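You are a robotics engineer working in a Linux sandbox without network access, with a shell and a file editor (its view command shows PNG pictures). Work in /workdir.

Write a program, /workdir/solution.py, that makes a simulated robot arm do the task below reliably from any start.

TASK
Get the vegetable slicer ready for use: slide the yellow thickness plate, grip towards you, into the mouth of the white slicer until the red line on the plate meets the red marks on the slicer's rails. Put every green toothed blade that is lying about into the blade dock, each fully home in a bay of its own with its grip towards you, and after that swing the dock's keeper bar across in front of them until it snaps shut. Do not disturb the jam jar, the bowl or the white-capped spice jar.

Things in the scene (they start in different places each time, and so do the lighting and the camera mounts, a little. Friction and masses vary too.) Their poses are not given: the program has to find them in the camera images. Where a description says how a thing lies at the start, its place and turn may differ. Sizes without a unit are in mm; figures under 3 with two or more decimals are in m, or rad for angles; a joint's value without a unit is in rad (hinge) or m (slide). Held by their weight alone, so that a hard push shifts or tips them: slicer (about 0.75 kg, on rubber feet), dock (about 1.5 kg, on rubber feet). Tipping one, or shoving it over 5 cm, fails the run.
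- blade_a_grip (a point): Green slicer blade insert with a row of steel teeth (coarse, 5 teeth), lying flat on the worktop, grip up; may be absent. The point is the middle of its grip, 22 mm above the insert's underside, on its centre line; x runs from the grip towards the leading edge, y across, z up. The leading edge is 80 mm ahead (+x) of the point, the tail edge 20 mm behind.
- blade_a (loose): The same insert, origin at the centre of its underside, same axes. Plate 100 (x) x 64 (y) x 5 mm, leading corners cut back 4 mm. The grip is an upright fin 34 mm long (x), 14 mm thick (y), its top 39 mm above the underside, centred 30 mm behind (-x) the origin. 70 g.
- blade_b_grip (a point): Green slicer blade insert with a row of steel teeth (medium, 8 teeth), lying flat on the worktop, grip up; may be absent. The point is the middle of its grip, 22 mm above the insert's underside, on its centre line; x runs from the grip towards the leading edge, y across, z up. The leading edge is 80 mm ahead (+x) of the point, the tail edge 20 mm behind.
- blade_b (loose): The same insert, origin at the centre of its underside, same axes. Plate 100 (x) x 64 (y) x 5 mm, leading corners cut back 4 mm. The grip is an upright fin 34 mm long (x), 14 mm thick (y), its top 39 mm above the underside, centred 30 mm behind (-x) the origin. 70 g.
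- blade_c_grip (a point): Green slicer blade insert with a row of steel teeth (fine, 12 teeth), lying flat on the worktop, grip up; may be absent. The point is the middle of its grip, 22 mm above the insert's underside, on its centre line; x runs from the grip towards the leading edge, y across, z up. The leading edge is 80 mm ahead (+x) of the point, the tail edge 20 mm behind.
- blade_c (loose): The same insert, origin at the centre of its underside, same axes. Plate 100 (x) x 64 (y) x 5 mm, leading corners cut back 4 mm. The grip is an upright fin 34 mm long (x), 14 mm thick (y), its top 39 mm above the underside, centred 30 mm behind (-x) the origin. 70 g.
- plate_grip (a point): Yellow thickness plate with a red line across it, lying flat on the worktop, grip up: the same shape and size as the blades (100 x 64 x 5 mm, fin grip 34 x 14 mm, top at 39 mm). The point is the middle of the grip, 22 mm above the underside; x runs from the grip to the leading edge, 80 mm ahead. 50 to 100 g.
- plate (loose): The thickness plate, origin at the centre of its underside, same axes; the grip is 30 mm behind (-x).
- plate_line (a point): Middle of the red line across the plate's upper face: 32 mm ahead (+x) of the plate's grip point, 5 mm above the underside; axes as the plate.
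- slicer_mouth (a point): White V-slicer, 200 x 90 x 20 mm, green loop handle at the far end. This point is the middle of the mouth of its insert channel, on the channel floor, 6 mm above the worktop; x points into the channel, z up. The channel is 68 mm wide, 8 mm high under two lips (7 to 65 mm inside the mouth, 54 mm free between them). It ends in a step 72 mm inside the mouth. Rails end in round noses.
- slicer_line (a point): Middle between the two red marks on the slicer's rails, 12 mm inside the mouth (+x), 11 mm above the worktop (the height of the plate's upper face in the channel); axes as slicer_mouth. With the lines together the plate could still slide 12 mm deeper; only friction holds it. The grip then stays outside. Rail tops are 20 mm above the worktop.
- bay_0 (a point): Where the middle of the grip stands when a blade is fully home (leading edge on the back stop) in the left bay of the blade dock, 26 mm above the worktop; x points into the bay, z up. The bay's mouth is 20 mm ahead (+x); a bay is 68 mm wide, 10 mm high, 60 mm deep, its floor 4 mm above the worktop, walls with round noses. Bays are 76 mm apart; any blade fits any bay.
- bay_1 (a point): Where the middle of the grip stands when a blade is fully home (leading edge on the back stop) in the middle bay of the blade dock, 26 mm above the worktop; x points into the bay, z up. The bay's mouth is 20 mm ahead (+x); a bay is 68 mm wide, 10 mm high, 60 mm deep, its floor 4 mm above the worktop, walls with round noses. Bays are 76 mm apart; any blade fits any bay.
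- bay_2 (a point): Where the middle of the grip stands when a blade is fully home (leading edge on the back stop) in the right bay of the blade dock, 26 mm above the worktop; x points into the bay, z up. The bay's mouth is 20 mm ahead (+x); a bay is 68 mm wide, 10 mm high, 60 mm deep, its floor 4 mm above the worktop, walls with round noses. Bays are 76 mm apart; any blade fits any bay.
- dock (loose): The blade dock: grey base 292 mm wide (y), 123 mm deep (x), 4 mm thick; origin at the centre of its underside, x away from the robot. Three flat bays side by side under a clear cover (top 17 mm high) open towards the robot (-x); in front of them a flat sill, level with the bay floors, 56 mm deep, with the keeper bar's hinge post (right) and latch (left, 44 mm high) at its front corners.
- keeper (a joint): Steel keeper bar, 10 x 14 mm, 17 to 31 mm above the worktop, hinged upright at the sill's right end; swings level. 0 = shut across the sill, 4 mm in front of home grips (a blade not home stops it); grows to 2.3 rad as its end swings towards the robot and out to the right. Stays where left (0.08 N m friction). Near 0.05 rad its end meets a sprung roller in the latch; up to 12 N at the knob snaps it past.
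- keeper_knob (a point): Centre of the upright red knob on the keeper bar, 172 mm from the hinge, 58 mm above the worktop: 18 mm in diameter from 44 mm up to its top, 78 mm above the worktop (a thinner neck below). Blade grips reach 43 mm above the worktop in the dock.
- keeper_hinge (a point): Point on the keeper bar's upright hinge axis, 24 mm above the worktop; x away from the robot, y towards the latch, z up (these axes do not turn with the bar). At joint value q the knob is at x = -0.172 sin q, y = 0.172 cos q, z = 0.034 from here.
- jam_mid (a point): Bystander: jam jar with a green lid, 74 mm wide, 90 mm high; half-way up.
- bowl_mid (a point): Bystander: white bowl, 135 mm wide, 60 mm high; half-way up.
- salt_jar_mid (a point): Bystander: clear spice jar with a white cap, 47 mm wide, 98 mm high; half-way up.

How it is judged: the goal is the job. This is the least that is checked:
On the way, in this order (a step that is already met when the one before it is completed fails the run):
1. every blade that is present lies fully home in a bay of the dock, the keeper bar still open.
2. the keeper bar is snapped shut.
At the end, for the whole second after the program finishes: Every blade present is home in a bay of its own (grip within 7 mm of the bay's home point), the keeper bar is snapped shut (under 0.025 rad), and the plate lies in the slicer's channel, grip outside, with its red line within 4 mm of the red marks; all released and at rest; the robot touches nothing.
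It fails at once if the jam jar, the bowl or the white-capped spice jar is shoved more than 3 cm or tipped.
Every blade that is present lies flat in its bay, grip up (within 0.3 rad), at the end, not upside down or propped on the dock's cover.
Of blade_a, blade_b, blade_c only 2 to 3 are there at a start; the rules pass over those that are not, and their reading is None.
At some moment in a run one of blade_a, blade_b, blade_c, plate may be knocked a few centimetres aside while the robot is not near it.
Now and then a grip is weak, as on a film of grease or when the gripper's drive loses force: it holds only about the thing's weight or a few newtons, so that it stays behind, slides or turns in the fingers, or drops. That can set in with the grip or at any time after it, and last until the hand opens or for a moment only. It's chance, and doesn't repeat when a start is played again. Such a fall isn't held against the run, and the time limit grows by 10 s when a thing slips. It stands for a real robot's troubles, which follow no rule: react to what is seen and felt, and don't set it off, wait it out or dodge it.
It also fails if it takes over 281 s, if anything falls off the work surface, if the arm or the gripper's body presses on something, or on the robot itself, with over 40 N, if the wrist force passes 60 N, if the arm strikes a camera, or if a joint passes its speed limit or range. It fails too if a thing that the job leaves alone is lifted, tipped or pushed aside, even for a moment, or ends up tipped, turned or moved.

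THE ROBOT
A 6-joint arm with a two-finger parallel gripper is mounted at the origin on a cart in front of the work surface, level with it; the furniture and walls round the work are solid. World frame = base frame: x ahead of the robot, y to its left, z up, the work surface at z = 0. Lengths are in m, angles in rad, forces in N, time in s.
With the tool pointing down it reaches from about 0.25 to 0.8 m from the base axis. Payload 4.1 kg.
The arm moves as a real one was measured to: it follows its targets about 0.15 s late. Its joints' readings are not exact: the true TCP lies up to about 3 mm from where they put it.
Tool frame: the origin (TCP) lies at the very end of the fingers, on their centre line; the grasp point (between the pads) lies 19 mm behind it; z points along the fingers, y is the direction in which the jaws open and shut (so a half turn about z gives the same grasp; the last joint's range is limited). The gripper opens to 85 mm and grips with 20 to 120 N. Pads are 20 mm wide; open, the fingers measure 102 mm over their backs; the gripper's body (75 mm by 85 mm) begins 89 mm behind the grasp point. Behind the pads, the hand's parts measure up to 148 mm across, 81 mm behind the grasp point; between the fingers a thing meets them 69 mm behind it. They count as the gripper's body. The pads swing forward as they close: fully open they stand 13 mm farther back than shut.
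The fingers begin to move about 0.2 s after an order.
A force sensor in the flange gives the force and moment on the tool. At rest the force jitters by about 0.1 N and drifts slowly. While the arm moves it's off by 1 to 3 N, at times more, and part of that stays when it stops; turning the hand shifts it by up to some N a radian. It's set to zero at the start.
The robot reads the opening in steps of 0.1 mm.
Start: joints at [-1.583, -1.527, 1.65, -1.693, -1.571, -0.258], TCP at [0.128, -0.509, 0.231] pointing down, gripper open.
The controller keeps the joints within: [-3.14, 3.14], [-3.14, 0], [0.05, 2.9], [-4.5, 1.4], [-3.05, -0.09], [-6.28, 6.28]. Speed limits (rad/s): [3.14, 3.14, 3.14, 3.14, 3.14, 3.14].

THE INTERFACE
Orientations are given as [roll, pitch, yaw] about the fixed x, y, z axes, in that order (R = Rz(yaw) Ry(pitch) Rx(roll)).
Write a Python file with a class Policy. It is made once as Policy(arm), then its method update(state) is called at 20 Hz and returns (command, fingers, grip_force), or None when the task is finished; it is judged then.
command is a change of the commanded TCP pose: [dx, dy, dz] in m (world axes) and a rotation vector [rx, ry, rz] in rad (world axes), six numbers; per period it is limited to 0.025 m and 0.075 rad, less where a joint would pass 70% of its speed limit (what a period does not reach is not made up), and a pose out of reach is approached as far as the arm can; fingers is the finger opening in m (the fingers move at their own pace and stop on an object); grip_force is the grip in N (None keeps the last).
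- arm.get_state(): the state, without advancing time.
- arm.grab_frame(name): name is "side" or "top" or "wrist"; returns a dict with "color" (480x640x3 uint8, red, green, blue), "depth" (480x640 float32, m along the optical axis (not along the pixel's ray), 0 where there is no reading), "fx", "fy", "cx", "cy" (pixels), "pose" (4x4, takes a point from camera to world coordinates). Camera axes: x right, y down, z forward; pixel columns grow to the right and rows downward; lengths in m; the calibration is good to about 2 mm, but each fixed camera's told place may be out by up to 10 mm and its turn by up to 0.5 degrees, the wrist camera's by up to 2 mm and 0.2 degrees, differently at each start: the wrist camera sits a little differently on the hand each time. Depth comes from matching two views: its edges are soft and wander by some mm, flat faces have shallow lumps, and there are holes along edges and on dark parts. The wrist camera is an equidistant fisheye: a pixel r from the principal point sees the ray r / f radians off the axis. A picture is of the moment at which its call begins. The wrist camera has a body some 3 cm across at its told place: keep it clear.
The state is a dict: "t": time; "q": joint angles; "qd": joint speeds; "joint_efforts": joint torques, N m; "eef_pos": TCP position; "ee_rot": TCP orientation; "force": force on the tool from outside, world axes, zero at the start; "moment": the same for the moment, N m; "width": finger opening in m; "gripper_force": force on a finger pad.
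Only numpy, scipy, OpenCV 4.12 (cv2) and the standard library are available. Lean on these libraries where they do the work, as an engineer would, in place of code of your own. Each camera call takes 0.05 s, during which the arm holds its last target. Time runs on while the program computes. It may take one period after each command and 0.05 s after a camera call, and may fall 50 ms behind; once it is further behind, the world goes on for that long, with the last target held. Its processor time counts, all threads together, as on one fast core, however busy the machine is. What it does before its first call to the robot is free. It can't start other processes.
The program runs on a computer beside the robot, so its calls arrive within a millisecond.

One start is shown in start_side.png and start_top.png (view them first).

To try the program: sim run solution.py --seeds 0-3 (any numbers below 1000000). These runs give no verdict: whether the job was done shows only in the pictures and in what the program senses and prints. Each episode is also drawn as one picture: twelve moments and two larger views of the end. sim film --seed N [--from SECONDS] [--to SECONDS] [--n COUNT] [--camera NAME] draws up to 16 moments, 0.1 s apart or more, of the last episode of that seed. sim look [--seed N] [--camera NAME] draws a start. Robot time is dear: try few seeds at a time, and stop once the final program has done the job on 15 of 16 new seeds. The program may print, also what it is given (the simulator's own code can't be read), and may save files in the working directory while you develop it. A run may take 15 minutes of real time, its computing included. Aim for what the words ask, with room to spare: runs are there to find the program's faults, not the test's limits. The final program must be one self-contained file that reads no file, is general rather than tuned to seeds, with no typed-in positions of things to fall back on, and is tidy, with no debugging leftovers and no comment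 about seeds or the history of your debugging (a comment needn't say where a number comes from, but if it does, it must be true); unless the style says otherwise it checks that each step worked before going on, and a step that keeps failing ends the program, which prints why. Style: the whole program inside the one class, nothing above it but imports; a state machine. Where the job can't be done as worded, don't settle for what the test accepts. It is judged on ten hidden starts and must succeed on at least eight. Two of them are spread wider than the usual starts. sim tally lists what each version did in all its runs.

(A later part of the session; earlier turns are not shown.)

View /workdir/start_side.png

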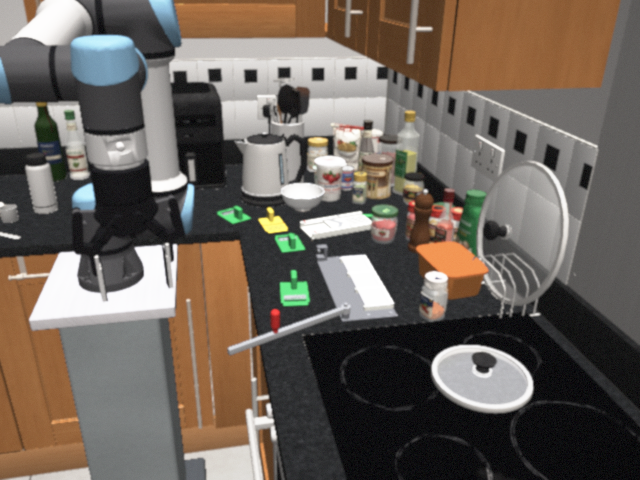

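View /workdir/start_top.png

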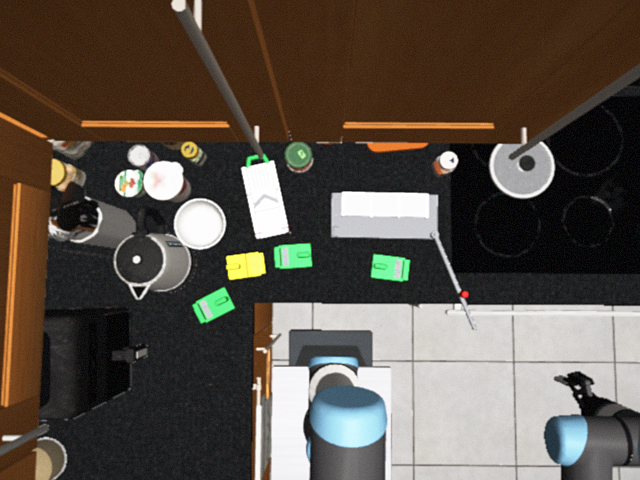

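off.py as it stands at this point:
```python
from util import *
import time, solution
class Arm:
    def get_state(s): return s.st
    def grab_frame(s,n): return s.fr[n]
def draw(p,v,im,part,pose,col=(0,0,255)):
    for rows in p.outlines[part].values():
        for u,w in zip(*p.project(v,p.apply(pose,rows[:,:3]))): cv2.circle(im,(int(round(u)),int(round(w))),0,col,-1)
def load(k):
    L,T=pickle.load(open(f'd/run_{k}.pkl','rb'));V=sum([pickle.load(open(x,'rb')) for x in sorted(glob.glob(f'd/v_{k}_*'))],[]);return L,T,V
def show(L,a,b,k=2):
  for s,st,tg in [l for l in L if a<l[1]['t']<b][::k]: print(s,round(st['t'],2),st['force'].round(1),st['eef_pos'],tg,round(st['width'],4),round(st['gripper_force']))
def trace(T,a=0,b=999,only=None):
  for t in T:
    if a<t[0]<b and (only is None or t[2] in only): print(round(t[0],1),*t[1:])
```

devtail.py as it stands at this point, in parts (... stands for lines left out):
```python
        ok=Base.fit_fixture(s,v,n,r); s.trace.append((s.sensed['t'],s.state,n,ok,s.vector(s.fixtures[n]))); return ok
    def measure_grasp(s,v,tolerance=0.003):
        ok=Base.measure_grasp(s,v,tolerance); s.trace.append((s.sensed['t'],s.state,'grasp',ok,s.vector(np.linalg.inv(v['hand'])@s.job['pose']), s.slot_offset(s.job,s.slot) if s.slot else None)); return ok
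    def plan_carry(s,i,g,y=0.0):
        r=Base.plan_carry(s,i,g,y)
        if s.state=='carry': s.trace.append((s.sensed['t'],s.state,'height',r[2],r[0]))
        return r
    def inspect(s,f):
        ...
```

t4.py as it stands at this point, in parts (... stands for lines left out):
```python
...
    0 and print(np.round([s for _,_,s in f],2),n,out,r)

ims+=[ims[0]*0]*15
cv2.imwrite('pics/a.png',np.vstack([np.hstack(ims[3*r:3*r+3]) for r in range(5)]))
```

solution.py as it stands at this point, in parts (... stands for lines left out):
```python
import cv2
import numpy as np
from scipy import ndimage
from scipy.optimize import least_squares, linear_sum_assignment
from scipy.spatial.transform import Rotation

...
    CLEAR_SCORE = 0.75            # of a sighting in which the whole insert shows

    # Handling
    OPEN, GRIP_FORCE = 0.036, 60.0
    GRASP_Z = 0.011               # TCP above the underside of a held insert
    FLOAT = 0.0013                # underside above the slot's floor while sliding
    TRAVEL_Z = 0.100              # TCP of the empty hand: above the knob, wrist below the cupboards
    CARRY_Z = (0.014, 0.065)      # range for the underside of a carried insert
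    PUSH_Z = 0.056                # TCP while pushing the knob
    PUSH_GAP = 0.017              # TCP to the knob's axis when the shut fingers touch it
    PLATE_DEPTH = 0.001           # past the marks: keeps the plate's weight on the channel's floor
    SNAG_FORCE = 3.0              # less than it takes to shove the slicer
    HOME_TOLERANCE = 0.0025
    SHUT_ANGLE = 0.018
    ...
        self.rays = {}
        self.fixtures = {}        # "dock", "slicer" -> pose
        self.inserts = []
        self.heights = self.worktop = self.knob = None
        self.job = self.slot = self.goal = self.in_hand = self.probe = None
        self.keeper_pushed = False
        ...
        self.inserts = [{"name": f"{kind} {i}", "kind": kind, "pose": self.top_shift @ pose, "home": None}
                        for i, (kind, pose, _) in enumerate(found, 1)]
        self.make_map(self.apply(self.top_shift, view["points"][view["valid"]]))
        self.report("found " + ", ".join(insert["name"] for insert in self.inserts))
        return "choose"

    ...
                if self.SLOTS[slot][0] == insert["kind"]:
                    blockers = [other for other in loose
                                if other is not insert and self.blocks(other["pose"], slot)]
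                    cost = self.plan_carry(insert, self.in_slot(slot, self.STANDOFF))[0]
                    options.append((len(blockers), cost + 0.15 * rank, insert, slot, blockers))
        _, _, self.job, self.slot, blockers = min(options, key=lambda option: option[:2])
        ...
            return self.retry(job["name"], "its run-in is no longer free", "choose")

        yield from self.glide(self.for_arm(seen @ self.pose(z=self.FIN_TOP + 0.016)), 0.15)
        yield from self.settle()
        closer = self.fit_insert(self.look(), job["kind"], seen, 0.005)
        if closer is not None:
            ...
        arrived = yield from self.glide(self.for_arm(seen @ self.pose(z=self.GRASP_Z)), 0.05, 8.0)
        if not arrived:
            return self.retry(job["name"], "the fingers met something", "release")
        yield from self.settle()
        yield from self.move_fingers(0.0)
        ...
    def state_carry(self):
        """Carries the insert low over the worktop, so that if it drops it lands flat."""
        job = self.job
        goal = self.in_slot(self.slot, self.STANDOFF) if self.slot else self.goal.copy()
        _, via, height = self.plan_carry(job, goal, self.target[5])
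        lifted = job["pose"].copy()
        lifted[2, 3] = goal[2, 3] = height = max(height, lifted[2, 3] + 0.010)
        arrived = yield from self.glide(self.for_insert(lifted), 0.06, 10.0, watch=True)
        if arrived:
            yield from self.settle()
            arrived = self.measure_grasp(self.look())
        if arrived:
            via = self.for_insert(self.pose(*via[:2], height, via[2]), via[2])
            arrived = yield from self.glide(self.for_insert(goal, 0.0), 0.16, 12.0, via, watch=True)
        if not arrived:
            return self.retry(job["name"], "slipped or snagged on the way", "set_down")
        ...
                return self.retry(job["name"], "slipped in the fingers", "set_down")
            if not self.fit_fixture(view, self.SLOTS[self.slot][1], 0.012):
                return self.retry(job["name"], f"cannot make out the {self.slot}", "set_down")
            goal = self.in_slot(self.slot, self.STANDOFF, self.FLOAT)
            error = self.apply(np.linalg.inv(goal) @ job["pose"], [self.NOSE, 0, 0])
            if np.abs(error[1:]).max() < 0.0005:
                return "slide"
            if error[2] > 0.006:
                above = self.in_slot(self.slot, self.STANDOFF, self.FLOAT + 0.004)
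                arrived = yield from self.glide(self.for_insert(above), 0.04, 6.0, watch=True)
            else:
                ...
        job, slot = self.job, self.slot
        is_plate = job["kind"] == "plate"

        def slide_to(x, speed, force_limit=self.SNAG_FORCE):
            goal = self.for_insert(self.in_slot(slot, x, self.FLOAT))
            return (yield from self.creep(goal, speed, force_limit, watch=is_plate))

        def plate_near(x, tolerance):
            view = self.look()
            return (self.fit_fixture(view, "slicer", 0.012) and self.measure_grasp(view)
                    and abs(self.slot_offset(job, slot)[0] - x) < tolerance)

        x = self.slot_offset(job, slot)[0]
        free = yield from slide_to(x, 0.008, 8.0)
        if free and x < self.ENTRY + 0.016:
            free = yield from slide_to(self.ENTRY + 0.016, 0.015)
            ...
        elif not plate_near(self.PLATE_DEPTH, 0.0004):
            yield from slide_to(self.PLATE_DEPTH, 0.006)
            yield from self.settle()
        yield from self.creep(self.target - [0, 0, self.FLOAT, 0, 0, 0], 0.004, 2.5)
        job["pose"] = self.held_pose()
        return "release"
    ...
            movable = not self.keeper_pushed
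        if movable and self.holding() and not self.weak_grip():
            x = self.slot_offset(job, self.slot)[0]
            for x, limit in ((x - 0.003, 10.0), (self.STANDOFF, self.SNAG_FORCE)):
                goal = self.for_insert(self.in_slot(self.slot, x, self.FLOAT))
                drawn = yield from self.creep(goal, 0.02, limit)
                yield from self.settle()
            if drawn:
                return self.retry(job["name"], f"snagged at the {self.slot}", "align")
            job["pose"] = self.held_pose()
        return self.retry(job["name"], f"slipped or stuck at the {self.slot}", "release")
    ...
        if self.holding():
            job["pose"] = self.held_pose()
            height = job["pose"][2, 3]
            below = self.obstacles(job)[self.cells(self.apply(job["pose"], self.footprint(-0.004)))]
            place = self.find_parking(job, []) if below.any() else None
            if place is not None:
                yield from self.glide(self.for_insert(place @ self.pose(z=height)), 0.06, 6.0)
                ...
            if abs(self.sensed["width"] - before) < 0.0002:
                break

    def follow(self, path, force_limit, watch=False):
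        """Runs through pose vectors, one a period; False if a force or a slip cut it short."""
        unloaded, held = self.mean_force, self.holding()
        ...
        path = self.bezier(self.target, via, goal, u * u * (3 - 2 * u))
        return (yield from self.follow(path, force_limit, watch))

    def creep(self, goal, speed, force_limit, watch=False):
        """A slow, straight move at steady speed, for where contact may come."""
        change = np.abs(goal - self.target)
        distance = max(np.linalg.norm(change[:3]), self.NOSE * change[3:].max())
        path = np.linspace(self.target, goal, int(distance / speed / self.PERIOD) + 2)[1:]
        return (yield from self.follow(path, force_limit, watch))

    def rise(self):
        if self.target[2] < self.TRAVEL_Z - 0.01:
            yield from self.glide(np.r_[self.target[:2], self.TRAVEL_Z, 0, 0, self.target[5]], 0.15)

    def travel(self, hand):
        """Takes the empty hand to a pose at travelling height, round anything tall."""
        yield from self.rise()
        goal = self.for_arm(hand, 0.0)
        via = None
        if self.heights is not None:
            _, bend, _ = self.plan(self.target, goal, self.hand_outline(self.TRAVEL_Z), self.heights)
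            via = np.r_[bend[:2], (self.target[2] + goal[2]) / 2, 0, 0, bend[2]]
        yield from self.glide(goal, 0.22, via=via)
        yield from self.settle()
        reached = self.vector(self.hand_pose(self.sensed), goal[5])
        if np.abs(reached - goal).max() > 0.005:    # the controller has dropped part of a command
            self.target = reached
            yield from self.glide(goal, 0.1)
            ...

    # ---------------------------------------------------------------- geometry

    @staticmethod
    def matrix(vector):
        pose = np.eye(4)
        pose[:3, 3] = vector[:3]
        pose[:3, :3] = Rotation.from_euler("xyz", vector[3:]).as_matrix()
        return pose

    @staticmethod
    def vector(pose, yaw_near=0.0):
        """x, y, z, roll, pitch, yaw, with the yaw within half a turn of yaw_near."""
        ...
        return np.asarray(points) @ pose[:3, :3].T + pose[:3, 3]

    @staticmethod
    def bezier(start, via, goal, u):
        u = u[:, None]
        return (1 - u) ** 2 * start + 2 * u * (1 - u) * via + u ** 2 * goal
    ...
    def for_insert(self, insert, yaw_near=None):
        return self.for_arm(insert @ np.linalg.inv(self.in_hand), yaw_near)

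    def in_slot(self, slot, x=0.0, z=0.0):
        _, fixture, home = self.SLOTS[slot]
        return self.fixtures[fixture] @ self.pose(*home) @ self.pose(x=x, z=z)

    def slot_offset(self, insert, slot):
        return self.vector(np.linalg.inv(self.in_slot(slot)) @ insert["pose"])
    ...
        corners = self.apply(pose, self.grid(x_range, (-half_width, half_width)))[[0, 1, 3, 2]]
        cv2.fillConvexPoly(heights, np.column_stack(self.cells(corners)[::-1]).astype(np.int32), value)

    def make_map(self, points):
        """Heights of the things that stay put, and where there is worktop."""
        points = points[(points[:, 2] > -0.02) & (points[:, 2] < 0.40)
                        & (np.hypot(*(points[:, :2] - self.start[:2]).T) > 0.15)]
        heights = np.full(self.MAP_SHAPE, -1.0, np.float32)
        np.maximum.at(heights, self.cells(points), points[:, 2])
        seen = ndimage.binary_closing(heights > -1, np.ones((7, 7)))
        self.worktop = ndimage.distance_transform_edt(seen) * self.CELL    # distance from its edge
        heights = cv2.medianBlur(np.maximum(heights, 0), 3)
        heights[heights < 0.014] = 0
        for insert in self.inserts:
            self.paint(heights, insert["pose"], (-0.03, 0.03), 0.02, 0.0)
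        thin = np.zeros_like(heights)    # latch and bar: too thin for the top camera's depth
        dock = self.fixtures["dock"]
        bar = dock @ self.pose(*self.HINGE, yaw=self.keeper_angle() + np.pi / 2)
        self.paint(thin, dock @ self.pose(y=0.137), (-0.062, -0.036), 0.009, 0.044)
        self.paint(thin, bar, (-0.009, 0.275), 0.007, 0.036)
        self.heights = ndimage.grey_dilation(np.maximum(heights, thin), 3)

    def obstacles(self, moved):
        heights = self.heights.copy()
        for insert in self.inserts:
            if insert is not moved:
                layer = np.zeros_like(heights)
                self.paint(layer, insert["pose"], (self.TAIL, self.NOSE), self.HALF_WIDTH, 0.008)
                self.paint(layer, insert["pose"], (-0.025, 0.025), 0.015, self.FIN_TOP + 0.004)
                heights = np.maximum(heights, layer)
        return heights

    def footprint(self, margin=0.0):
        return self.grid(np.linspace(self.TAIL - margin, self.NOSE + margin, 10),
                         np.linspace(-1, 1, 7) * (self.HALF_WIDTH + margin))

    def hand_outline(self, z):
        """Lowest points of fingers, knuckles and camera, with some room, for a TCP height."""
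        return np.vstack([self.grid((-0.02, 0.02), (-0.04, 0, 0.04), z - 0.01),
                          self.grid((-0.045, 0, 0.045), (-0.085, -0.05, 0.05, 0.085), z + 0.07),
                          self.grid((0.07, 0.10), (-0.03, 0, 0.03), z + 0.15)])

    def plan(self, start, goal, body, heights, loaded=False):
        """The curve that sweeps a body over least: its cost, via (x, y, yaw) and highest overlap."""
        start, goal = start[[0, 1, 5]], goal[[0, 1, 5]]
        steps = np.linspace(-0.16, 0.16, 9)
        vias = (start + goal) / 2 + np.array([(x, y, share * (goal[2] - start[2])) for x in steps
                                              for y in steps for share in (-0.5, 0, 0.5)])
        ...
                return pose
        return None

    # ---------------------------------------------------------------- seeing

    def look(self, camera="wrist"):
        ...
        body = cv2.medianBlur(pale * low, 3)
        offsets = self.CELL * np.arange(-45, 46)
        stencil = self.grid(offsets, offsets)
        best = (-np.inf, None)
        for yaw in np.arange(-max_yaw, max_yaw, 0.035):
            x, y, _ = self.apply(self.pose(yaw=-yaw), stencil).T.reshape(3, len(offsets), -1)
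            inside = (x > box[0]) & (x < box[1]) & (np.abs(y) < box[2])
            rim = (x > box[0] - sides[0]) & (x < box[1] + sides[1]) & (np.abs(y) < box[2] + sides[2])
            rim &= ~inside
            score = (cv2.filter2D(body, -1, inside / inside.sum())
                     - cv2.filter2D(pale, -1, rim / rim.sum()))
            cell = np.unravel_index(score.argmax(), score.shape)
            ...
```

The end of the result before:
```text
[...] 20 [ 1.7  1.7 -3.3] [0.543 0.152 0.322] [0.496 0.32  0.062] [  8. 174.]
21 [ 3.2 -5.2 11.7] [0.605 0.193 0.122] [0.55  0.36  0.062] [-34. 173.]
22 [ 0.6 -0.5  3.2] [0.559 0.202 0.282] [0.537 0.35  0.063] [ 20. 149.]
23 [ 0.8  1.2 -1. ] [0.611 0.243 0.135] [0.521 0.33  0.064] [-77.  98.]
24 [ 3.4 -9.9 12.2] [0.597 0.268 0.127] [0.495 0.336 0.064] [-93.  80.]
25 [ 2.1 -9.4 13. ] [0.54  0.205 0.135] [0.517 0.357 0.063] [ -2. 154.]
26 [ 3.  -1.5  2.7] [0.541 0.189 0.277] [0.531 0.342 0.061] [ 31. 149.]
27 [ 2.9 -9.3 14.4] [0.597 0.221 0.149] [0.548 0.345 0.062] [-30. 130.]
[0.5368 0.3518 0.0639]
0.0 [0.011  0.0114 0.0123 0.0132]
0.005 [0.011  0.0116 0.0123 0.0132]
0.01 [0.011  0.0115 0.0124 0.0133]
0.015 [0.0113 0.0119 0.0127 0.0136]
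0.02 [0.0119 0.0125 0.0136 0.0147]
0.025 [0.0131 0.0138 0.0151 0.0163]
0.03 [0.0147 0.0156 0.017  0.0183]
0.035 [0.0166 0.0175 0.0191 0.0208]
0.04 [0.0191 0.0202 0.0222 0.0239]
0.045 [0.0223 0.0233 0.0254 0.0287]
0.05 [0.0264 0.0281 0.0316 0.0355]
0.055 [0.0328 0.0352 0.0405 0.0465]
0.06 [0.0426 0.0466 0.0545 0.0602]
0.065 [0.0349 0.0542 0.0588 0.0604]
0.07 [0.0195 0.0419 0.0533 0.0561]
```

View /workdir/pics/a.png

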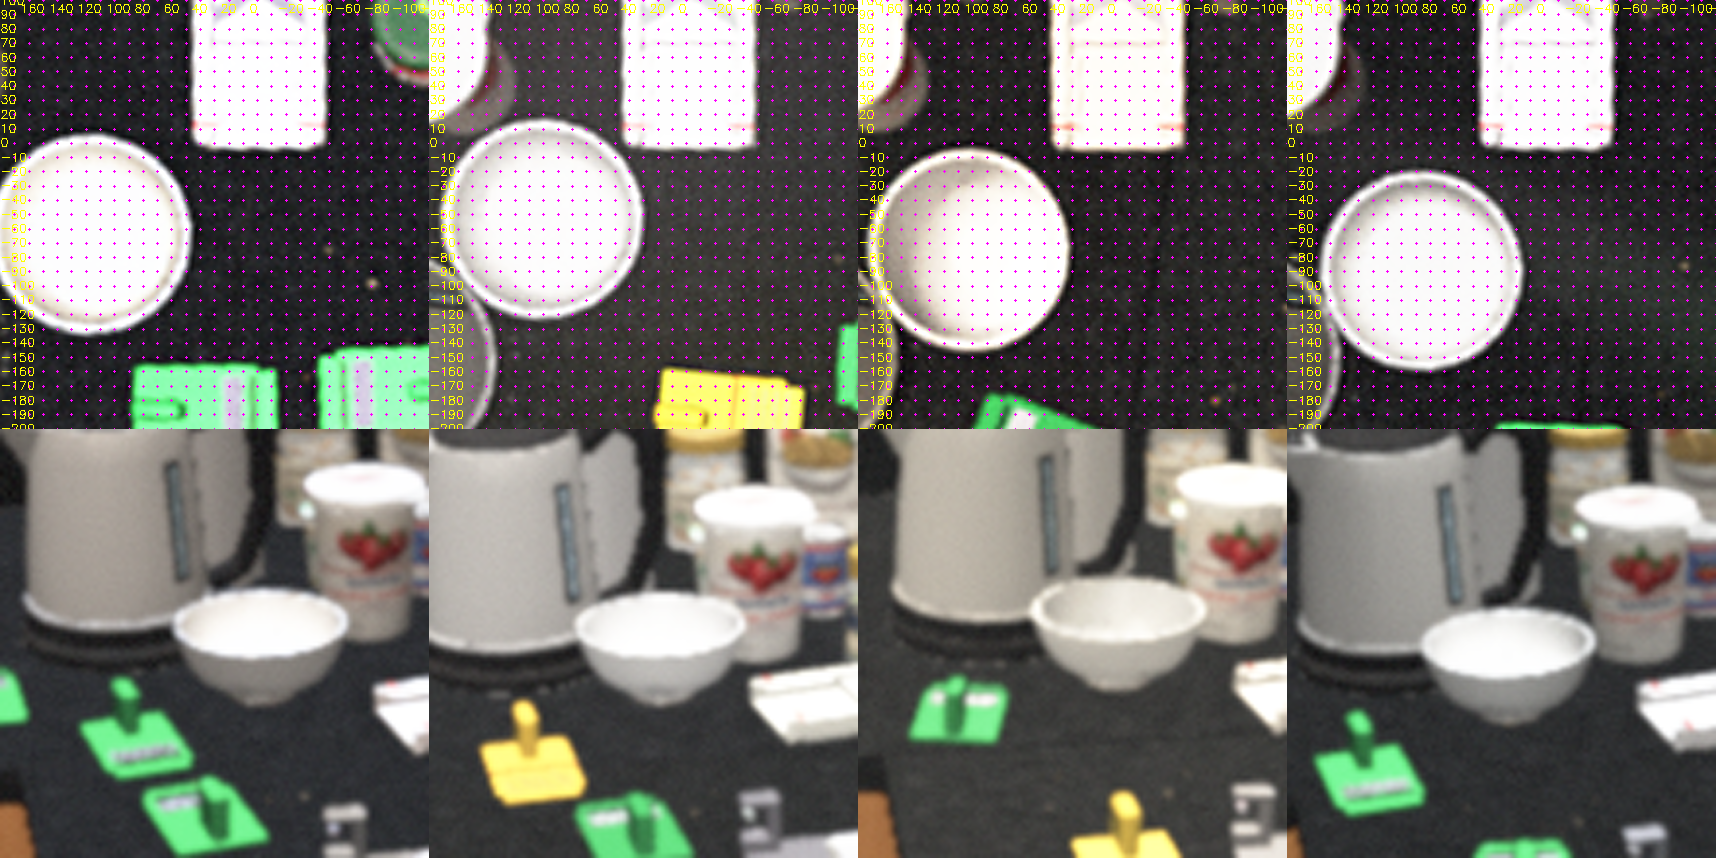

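```bash
cd /workdir; cp solution.py v1.py; python3 - <<'E'
s=open('solution.py').read()
def rep(a,b):
    global s
    assert s.count(a)>=1,a
    s=s.replace(a,b)
def cut(a,b,new):
    global s
    i=s.index(a);j=s.index(b,i);s=s[:i]+new+s[j:]
rep("OPEN, GRIP_FORCE = 0.036, 60.0","OPEN, GRIP_FORCE = 0.026, 60.0")
rep("CARRY_Z = (0.014, 0.065)      # range for the underside of a carried insert","CARRY_Z = 0.014               # least height of the underside of a carried insert")
rep('''    SNAG_FORCE =''','''    SKEW = ((-0.034, -0.028, -0.021, -0.010, 0.0),    # slot x, and the yaw of the plate there
            (0.200, 0.140, 0.095, 0.050, 0.0))        # that leaves it 0.9 mm to either rail
    SNAG_FORCE =''')
rep("self.heights = self.worktop = self.knob = None","self.heights = self.low_heights = self.room = self.worktop = self.knob = None\n        self.skew = 0             # 1 or -1: the plate enters askew, its tail to the right or left")
rep('''        self.report("found "''','''        self.choose_skew()
        self.report("found "''')
rep("self.plan_carry(insert, self.in_slot(slot, self.STANDOFF))[0]",'self.plan_carry(insert, insert["pose"], self.staging(slot))[0]')
cut('        goal = self.in_slot(self.slot, self.STANDOFF) if self.slot','        if arrived:\n            yield from self.settle()','''        start = self.step_aside(job["pose"], self.obstacles(job))
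        goal = self.staging(self.slot) if self.slot else self.goal.copy()
        _, vias, height = self.plan_carry(job, start, goal, self.target[5])
        waypoints = []
        if not np.allclose(start, job["pose"]):    # out from under an overhang before going up
            waypoints = [self.pose(z=0.004) @ job["pose"], self.pose(z=0.004) @ start]
        start[2, 3] = goal[2, 3] = height = max(height, start[2, 3] + 0.010)
        arrived = True
        for pose in waypoints + [start]:
            arrived = arrived and (yield from self.glide(self.for_insert(pose), 0.06, 8.0, watch=True))
''')
rep('''            via = self.for_insert(self.pose(*via[:2], height, via[2]), via[2])
            arrived = yield from self.glide(self.for_insert(goal, 0.0), 0.16, 12.0, via, watch=True)''','''            vias = [self.for_insert(self.pose(x, y, height, yaw), yaw) for x, y, yaw in vias]
            arrived = yield from self.glide(self.for_insert(goal, 0.0), 0.14, 10.0, vias, watch=True)''')
rep('''            goal = self.in_slot(self.slot, self.STANDOFF, self.FLOAT)
''','''            goal = self.on_way_in(self.slot, self.STANDOFF)
''')
rep('''            if np.abs(error[1:]).max() < 0.0005:''','''            if np.abs(error[1:]).max() < 0.0005 and abs(error[0] - self.NOSE) < 0.002:''')
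rep("above = self.in_slot(self.slot, self.STANDOFF, self.FLOAT + 0.004)","above = self.pose(z=0.004) @ self.staging(self.slot)")
cut('''        def slide_to(x, speed''','''        def plate_near''','')
cut('''        x = self.slot_offset(job, slot)[0]
        free = yield from slide_to''','''        yield from self.creep(self.target - [0, 0, self.FLOAT''','''        x, inside = self.slot_offset(job, slot)[0], self.ENTRY + 0.016
        free = yield from self.creep(self.for_insert(self.on_way_in(slot, x)), 0.008, 8.0)
        if free and x < inside:
            free, x = (yield from self.slide_along(x, inside, 0.015, is_plate)), inside
            if free and is_plate:
                yield from self.settle()
                free = plate_near(inside, 0.003)
        end = self.PLATE_DEPTH if is_plate else max(x, -0.003)
        if not (free and (yield from self.slide_along(x, end, 0.02, is_plate))):
            return "back_out"
        yield from self.settle()
        if not is_plate:
            yield from self.slide_along(end, 0.003, 0.003)
        elif not plate_near(end, 0.0004):
            yield from self.creep(self.for_insert(self.on_way_in(slot, end)), 0.006, self.SNAG_FORCE)
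            yield from self.settle()
''')
cut('''            for x, limit in ((x - 0.003''','''                return self.retry(job["name"], f"snagged at''','''            yield from self.creep(self.for_insert(self.on_way_in(self.slot, x - 0.003)), 0.01, 10.0)
            yield from self.settle()
            if (yield from self.slide_along(x - 0.003, self.STANDOFF, 0.02)):
''')
cut('    def follow','    def follow','')
cut('    def glide','    def creep','''    def glide(self, goal, speed, force_limit=np.inf, vias=(), watch=False):
        """A smooth move at this mean speed, straight or bent by the control points of a curve."""
        curve = self.bezier(np.array([self.target, *vias, goal]), 100)
        change = np.abs(np.diff(curve, axis=0))
        pace = np.maximum(np.linalg.norm(change[:, :3], axis=1) / speed, change[:, 3:].max(1) / 0.75)
        clock = np.r_[0, np.cumsum(pace + 1e-9)]
        u = np.linspace(0, 1, int(max(clock[-1], 0.4) / self.PERIOD) + 2)[1:]
        path = make_interp_spline(clock / clock[-1], curve, k=1)(u * u * (3 - 2 * u))
        return (yield from self.follow(path, force_limit, watch))

''')
rep("from scipy.optimize","from scipy.interpolate import BPoly, make_interp_spline\nfrom scipy.optimize")
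rep("def creep(self, goal, speed, force_limit, watch=False):","def creep(self, goal, speed, force_limit):")
rep('''        path = np.linspace(self.target, goal, int(distance / speed / self.PERIOD) + 2)[1:]
        return (yield from self.follow(path, force_limit, watch))
''','''        path = np.linspace(self.target, goal, int(distance / speed / self.PERIOD) + 2)[1:]
        return (yield from self.follow(path, force_limit))

    def slide_along(self, start, end, speed, watch=False):
        """Moves the held insert along its way into the slot, from one slot x to another."""
        if self.slot == "channel" and self.skew:
            speed /= 2
        xs = np.linspace(start, end, int(abs(end - start) / speed / self.PERIOD) + 2)[1:]
        path = [self.for_insert(self.on_way_in(self.slot, x)) for x in xs]
        return (yield from self.follow(path, self.SNAG_FORCE, watch))
''')
cut("        via = None\n        if self.heights","        yield from self.settle()",'''        vias = []
        if self.heights is not None:
            height = (self.target[2] + goal[2]) / 2
            _, bends, _ = self.plan(self.target, goal, lambda paths: self.hand_cost(paths, self.TRAVEL_Z))
            vias = [(x, y, height, 0, 0, yaw) for x, y, yaw in bends]
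        yield from self.glide(goal, 0.22, vias=vias)
''')
cut("    def bezier","    @staticmethod\n    def grid",'''    def bezier(controls, count):
        """Points along the curve (or curves) with these control points, along the first axis."""
        return BPoly(controls[:, None], [0, 1])(np.linspace(0, 1, count))

''')
rep('''    def in_slot(self, slot, x=0.0, z=0.0):
        _, fixture, home = self.SLOTS[slot]
        return self.fixtures[fixture] @ self.pose(*home) @ self.pose(x=x, z=z)
''','''    def in_slot(self, slot):
        _, fixture, home = self.SLOTS[slot]
        return self.fixtures[fixture] @ self.pose(*home)

    def on_way_in(self, slot, x):
        """An insert's pose at a slot x. Askew, it pivots in the middle of its length between the rails."""
        yaw = self.skew * np.interp(x, *self.SKEW) if slot == "channel" else 0.0
        pivot = 0.025 + max(x + 0.043 - self.HALF_WIDTH * abs(yaw), 0) / 2
        return self.in_slot(slot) @ self.pose(x, (x - pivot) * np.tan(yaw), self.FLOAT, yaw)

    def staging(self, slot):
        """Where an insert comes down in front of a slot."""
        pose = self.on_way_in(slot, self.STANDOFF)
        return self.step_aside(pose, self.low_heights) if slot == "channel" else pose
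''')
cut("    def make_map","    def footprint",'''    def make_map(self, points):
        """Maps the things that stay put, and where there is worktop.

        Inserts are carried over low things only. Tall ones, which may overhang, are given room.
        """
        points = points[(points[:, 2] > -0.02) & (points[:, 2] < 0.40)
                        & (np.hypot(*(points[:, :2] - self.start[:2]).T) > 0.15)]
        heights = np.full(self.MAP_SHAPE, -1.0, np.float32)
        np.maximum.at(heights, self.cells(points), points[:, 2])
        seen = ndimage.binary_closing(heights > -1, np.ones((7, 7)))
        self.worktop = ndimage.distance_transform_edt(seen) * self.CELL    # distance from its edge
        heights = cv2.medianBlur(np.maximum(heights, 0), 3)
        heights[heights < 0.015] = 0

        dock, slicer = self.fixtures["dock"], self.fixtures["slicer"]
        bar = dock @ self.pose(*self.HINGE, yaw=self.keeper_angle() + np.pi / 2)
        for insert in self.inserts:
            self.paint(heights, insert["pose"], (-0.03, 0.03), 0.02, 0.0)
        self.paint(heights, dock, (-0.075, 0.07), 0.16, 0.0)
        self.paint(heights, bar, (-0.015, 0.29), 0.022, 0.0)
        self.paint(heights, slicer, (-0.01, 0.2), 0.05, 0.0)
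        self.paint(heights, bar, (self.KNOB_ARM - 0.009, self.KNOB_ARM + 0.009), 0.009, self.KNOB_TOP)
        self.room = ndimage.distance_transform_edt(~ndimage.binary_fill_holes(heights > 0.03)) * self.CELL
        low = heights * (self.room > 0.012)
        self.paint(low, slicer, (0.0, 0.2), 0.045, 0.020)
        self.paint(low, dock, (-0.003, 0.062), 0.118, 0.017)
        self.paint(low, dock @ self.pose(y=0.137), (-0.062, -0.036), 0.009, 0.044)    # the latch
        self.paint(low, bar, (-0.009, 0.275), 0.007, 0.036)
        self.low_heights = ndimage.grey_dilation(low, 3)
        self.heights = ndimage.grey_dilation(np.maximum(heights, low), 3)

    def obstacles(self, moved):
        """Heights of the low things, with all inserts but one."""
        heights = self.low_heights.copy()
        for insert in self.inserts:
            if insert is not moved:
                layer = np.zeros_like(heights)
                self.paint(layer, insert["pose"], (self.TAIL, self.NOSE), self.HALF_WIDTH, 0.008)
                self.paint(layer, insert["pose"], (-0.023, 0.023), 0.013, self.FIN_TOP + 0.004)
                heights = np.maximum(heights, layer)
        return heights

''')
cut("    def hand_outline","    # ---------------------------------------------------------------- seeing",'''    def under(self, pose, margin=0.0):
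        return self.cells(self.apply(pose, self.footprint(margin)))

    def choose_skew(self):
        """Lets the plate enter askew if something tall, such as the bowl, crowds the straight way."""
        room = {}
        for self.skew in (0, 1, -1):
            way = [self.on_way_in("channel", x) for x in np.linspace(self.STANDOFF, 0, 9)]
            room[self.skew] = np.array([self.room[self.under(pose)] for pose in way])
        crowding = {skew: np.maximum(0.008 - cells, 0).sum() for skew, cells in room.items()}
        self.skew = min(crowding, key=crowding.get)

    def step_aside(self, pose, obstacles):
        """The nearest pose, shifted on the level, at which an insert can go straight up or down."""
        steps = np.linspace(-0.06, 0.06, 31)
        shifts = self.grid(steps, steps)
        cells = self.cells(self.apply(pose, self.footprint()) + shifts[:, None])
        covered = (obstacles[cells] > 0).sum(1)
        distance = np.linalg.norm(shifts, axis=1)
        cost = (distance + 20 * np.maximum(0.011 - self.room[cells].min(1), 0)
                + 0.01 * np.maximum(covered - covered[distance.argmin()], 0))
        return self.pose(*shifts[cost.argmin()]) @ pose

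    def plan(self, start, goal, penalty):
        """The cheapest cubic curve in x, y, yaw, by cross-entropy search: cost, vias and points."""
        ends = np.array([start, goal])[:, [0, 1, 5]]
        straight = np.linspace(*ends, 4)[1:3]
        random = np.random.default_rng(0)
        best, spread = straight, np.array([0.09, 0.09, 0.1 + 0.4 * abs(goal[5] - start[5])])
        for _ in range(5):
            vias = best + spread * random.standard_normal((120, 2, 3))
            vias[0] = best
            controls = np.stack(np.broadcast_arrays(ends[0], vias[:, 0], vias[:, 1], ends[1]))
            paths = self.bezier(controls, 32).swapaxes(0, 1)
            cost = (np.linalg.norm(np.diff(paths, axis=1) * [1, 1, 0.1], axis=2).sum(1) + penalty(paths)
                    + 20 * np.maximum(0.30 - np.hypot(paths[..., 0], paths[..., 1]), 0).max(1))
            order = np.argsort(cost)
            best, spread = vias[order[0]], vias[order[:20]].std(0)
        return cost[order[0]], best, paths[order[0]]

    def hand_cost(self, paths, z):
        """How far fingers, knuckles and camera cut into things, along paths at a TCP height."""
        hand = np.vstack([self.grid((-0.015, 0.015), (-0.03, 0.03), z - 0.008),
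                          self.grid((-0.03, 0.03), (-0.078, -0.04, 0.04, 0.078), z + 0.07),
                          self.grid((-0.05, 0.05), (-0.04, 0, 0.04), z + 0.10),
                          self.grid((0.095,), (-0.03, 0, 0.03), z + 0.16)])
        overlap = np.maximum(self.heights[self.cells(self.place(paths, hand))] - hand[:, 2], 0).max(2)
        return 10 * overlap.max(1) + 100 * overlap.mean(1)

    def plan_carry(self, insert, start, goal, yaw_near=0.0):
        """Cost, vias and height for a carry that stays over bare worktop as far as it can."""
        obstacles = self.obstacles(insert)
        near = ndimage.gaussian_filter(obstacles, 3)
        footprint, middle = self.footprint(), np.array([[0.02, 0.0]])

        def penalty(paths):
            swept = self.cells(self.place(paths, footprint))
            below = obstacles[swept].max(2)
            cramped = np.maximum(0.025 - self.room[swept].min(2), 0)
            brink = np.maximum(0.05 - self.worktop[self.cells(self.place(paths, middle))][..., 0], 0)
            return (10 * below.max(1) + 30 * below.mean(1) + 10 * near[swept].max(2).mean(1)
                    + 40 * cramped.mean(1) + 150 * np.maximum(cramped.max(1) - 0.014, 0)
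                    + 15 * brink.max(1) + 40 * brink.mean(1)
                    + self.hand_cost(paths, self.CARRY_Z + self.GRASP_Z + 0.03))

        cost, vias, path = self.plan(self.vector(start, yaw_near), self.vector(goal), penalty)
        highest = obstacles[self.cells(self.place(path, footprint))].max()
        return cost, vias, max(highest + 0.009, self.CARRY_Z)

    def blocks(self, pose, slot, margin=0.008):
        """Whether an insert lying at this pose is in the run-in of a slot."""
        for place in (self.staging(slot), self.on_way_in(slot, self.STANDOFF)):
            x, y, _ = self.apply(np.linalg.inv(place) @ pose, self.footprint()).T
            if np.any((x > self.TAIL - margin) & (x < self.NOSE + self.ENTRY - self.STANDOFF)
                      & (np.abs(y) < self.HALF_WIDTH + margin)):
                return True
        return False

    def find_parking(self, insert, slots):
        """The nearest free place on the worktop that is outside the run-ins of these slots."""
        x, y, _, _, _, yaw = self.vector(insert["pose"])
        steps = np.linspace(-0.4, 0.4, 81)
        places = self.grid(x + steps, y + steps, yaw)
        cells = self.cells(self.place(places, self.footprint(0.010)))
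        fits = ((self.obstacles(insert)[cells].max(1) == 0) & (self.room[cells].min(1) > 0.008)
                & (self.worktop[cells].min(1) > 0) & (np.abs(np.hypot(*places[:, :2].T) - 0.47) < 0.13))
        for place in sorted(places[fits], key=lambda place: np.hypot(place[0] - x, place[1] - y)):
            pose = self.pose(*place[:2], yaw=yaw)
            if not any(self.blocks(pose, slot, 0.016) for slot in slots):
                return pose
        return None

''')
rep('''            below = self.obstacles(job)[self.cells(self.apply(job["pose"], self.footprint(-0.004)))]
''','''            below = self.obstacles(job)[self.under(job["pose"], -0.004)]
''')
cut('''            inside = (x > box[0])''','''            score = (cv2''','''            inside = share(x, y, *box)
            rim = share(x, y, box[0] - sides[0], box[1] + sides[1], box[2] + sides[2]) - inside
''')
rep('''        best = (-np.inf, None)
''','''        best = (-np.inf, None)

        def share(x, y, back, front, half_width):    # of each cell within a rectangle
            depth = np.minimum(np.minimum(x - back, front - x), half_width - np.abs(y))
            return np.clip(0.5 + depth / self.CELL, 0, 1)

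''')
open('solution.py','w').write(s)
s=open('devtail.py').read()
s=s.replace("def plan_carry(s,i,g,y=0.0):","def plan_carry(s,i,a,g,y=0.0):").replace("plan_carry(s,i,g,y)","plan_carry(s,i,a,g,y)").replace("r[2],r[0]))","r[2],r[0],s.skew))")
open('devtail.py','w').write(s)
E
cat > t4.py <<'E'
from off import *
ims=[]
for ii,x in enumerate(sorted(glob.glob('d/start*'))):
    a=Arm();a.st,a.fr=pickle.load(open(x,'rb'));p=solution.Policy(a)
    v=p.look('top');p.fixtures=dict(dock=p.find_dock(v),slicer=p.find_slicer(v));f=p.find_inserts(v);p.knob=p.find_knob(v)
    P=v['points']
    p.inserts=[dict(name=k+str(i),kind=k,pose=T,home=None) for i,(k,T,_) in enumerate(f)];p.make_map(P[v['valid']]);p.look=lambda c:v;p.report=lambda t:0
    p.choose_skew();out=[];tm=0;p.track=lambda *a,**k:0
    for it in range(8):
        g=p.state_choose();t=time.process_time()
        try:
            while 1: next(g)
        except StopIteration as e: r=e.value
        tm=max(tm,time.process_time()-t)
        if r!='pick': break
        goal=p.staging(p.slot) if p.slot else p.goal
        st=p.step_aside(p.job['pose'],p.obstacles(p.job))
        c,via,h=p.plan_carry(p.job,st,goal)
        path=p.bezier(np.array([p.vector(st)[[0,1,5]],*via,p.vector(goal)[[0,1,5]]]),100)
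        room=p.room[p.cells(p.place(path,p.footprint()))].min();edge=p.worktop[p.cells(p.place(path,np.array([[.02,0]])))].min()
        out.append(f"{p.job['name'][0]}>{(p.slot or 'PARK')[:4]} h{h*1000:.0f} r{room*1000:.0f} e{edge*1000:.0f}"+('*' if not np.allclose(st,p.job['pose']) else '')+('K' if p.hand_cost(path[None,:1],0.011)[0]>0.9 else ''))
        if h>0.03 or room<0.01 or edge<0.02 or (p.skew and p.slot=='channel'):
            H=np.maximum(p.obstacles(p.job),(p.room==0)*0.1);im=cv2.resize(hcol(H,0,0.1,H>0),None,fx=3,fy=3,interpolation=0);im[cv2.resize(p.worktop,None,fx=3,fy=3)==0]=60
            for q in p.place(path[::9],np.array([[-.02,-.032],[.08,-.032],[.08,.032],[-.02,.032]])): cv2.polylines(im,[((q-p.MAP_CORNER)/p.CELL*3)[:,::-1].astype(np.int32)],True,(255,255,255))
            im=im[200:600,350:990][::-1,::-1].copy();cv2.putText(im,str(ii)+out[-1],(10,390),0,0.7,(0,255,255));ims.append(im)
        p.job['pose']=p.in_slot(p.slot) if p.slot else goal;p.job['home']=p.slot
    print(ii,p.vector(p.fixtures['slicer'])[[0,1,5]].round(3),p.skew,round(tm,1),' | '.join(out),r)
ims+=[ims[0]*0]*15
cv2.imwrite('pics/a.png',np.vstack([np.hstack(ims[3*r:3*r+3]) for r in range(5)]))
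E
python3 t4.py
```

View /workdir/pics/a.png

```text
0 [0.602 0.214 0.075] 0 0.5 b>left h14 r134 e104 | p>chan h14 r46 e92 | b>righ h14 r67 e84 | b>midd h14 r59 e52 audit
1 [0.51  0.202 0.18 ] 0 0.4 p>chan h14 r56 e88 | b>righ h14 r86 e100 | b>midd h14 r26 e52 audit
2 [0.582 0.23  0.18 ] 0 0.6 b>righ h14 r101 e76 | b>midd h52 r100 e64 | p>chan h14 r24 e96 | b>left h14 r42 e49 audit
3 [0.558 0.222 0.215] 0 0.6 b>righ h14 r93 e88 | b>midd h14 r23 e72 | p>chan h14 r36 e144 | b>left h14 r34 e49 audit
4 [0.598 0.206 0.11 ] 0 0.5 b>left h14 r109 e96 | p>chan h14 r13 e88 | b>righ h14 r30 e84 | b>midd h14 r28 e49 audit
5 [0.606 0.214 0.32 ] 0 0.5 p>chan h14 r57 e108 | b>righ h14 r68 e64 | b>midd h14 r80 e84 | b>left h14 r32 e49 audit
6 [0.606 0.198 0.145] 0 0.5 b>righ h14 r112 e120 | b>midd h14 r14 e72 | p>chan h14 r66 e180 | b>left h14 r45 e50 audit
7 [0.566 0.19  0.18 ] 0 0.6 p>chan h14 r68 e76 | b>righ h14 r112 e124 | b>midd h14 r135 e119 | b>left h14 r36 e53 audit
8 [0.582 0.19  0.215] 0 0.5 p>chan h14 r36 e149 | b>righ h14 r97 e84 | b>midd h14 r143 e80 | b>left h14 r45 e52 audit
9 [0.542 0.174 0.32 ] 0 0.4 b>righ h14 r38 e92 | b>midd h17 r100 e52 | p>chan h14 r95 e112 audit
10 [0.562 0.23  0.145] 0 0.6 p>chan h14 r32 e132 | b>righ h14 r89 e86 | b>midd h14 r141 e108 | b>left h14 r59 e51 audit
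11 [0.598 0.182 0.32 ] 0 0.7 b>PARK h14 r100 e120 | p>chan h53 r48 e104 | b>righ h14 r106 e111 | b>midd h14 r43 e53 audit
12 [0.578 0.23  0.11 ] 0 0.5 b>righ h14 r110 e82 | b>midd h14 r141 e96 | b>left h14 r66 e76 | p>chan h14 r25 e81K audit
13 [0.614 0.27  0.075] 1 0.5 p>chan h14 r11 e93 | b>righ h14 r71 e128 | b>midd h14 r146 e132 | b>left h14 r34 e51 audit
14 [0.55  0.182 0.25 ] 0 0.6 b>righ h14 r52 e86 | b>midd h14 r164 e117 | b>left h14 r62 e93 | p>chan h14 r64 e71 audit
15 [0.582 0.234 0.145] 0 0.4 b>righ h14 r68 e128 | b>midd h14 r136 e140 | p>chan h14 r22 e81K audit
16 [0.53  0.162 0.285] 0 0.4 b>left h14 r106 e108 | p>chan h14 r37 e88 | b>righ h14 r59 e48 audit
17 [0.538 0.214 0.215] 0 0.6 p>chan h14 r45 e120 | b>righ h14 r71 e68 | b>midd h14 r166 e116 | b>left h14 r26 e61 audit
18 [0.594 0.214 0.25 ] 0 0.4 p>chan h14 r49 e68 | b>righ h14 r87 e68 | b>midd h14 r136 e64 audit
19 [0.554 0.226 0.145] 0 0.6 b>left h14 r161 e112 | b>PARK h14 r103 e124 | p>chan h17 r44 e48 | b>righ h14 r111 e88 | b>midd h14 r54 e70 audit
20 [0.542 0.15  0.355] 0 0.4 b>left h14 r56 e80 | p>chan h14 r82 e76 | b>righ h14 r38 e49 audit
21 [0.602 0.194 0.11 ] 0 0.6 b>righ h14 r86 e92 | b>midd h14 r140 e152 | b>left h14 r50 e120 | p>chan h14 r56 e74 audit
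22 [0.558 0.202 0.285] 0 0.5 b>left h14 r128 e64 | b>PARK h14 r57 e64 | p>chan h14 r56 e64 | b>righ h14 r98 e64 | b>midd h14 r31 e49 audit
23 [0.61  0.242 0.18 ] 1 0.4 p>chan h14 r16 e128 | b>righ h14 r60 e108 | b>midd h14 r23 e71 audit
24 [0.594 0.27  0.11 ] 1 0.4 b>righ h14 r113 e117 | p>chan h14 r11 e76 | b>midd h14 r50 e53 audit
25 [0.538 0.206 0.11 ] 0 0.4 p>chan h14 r20 e120 | b>righ h14 r111 e108 | b>midd h14 r43 e49 audit
26 [0.538 0.19  0.285] 0 0.4 b>left h14 r66 e84 | p>chan h14 r46 e64 | b>righ h14 r43 e49 audit
27 [0.594 0.222 0.145] 0 0.6 p>chan h14 r20 e132 | b>righ h14 r104 e100 | b>midd h14 r150 e105 | b>left h14 r39 e49 audit
```

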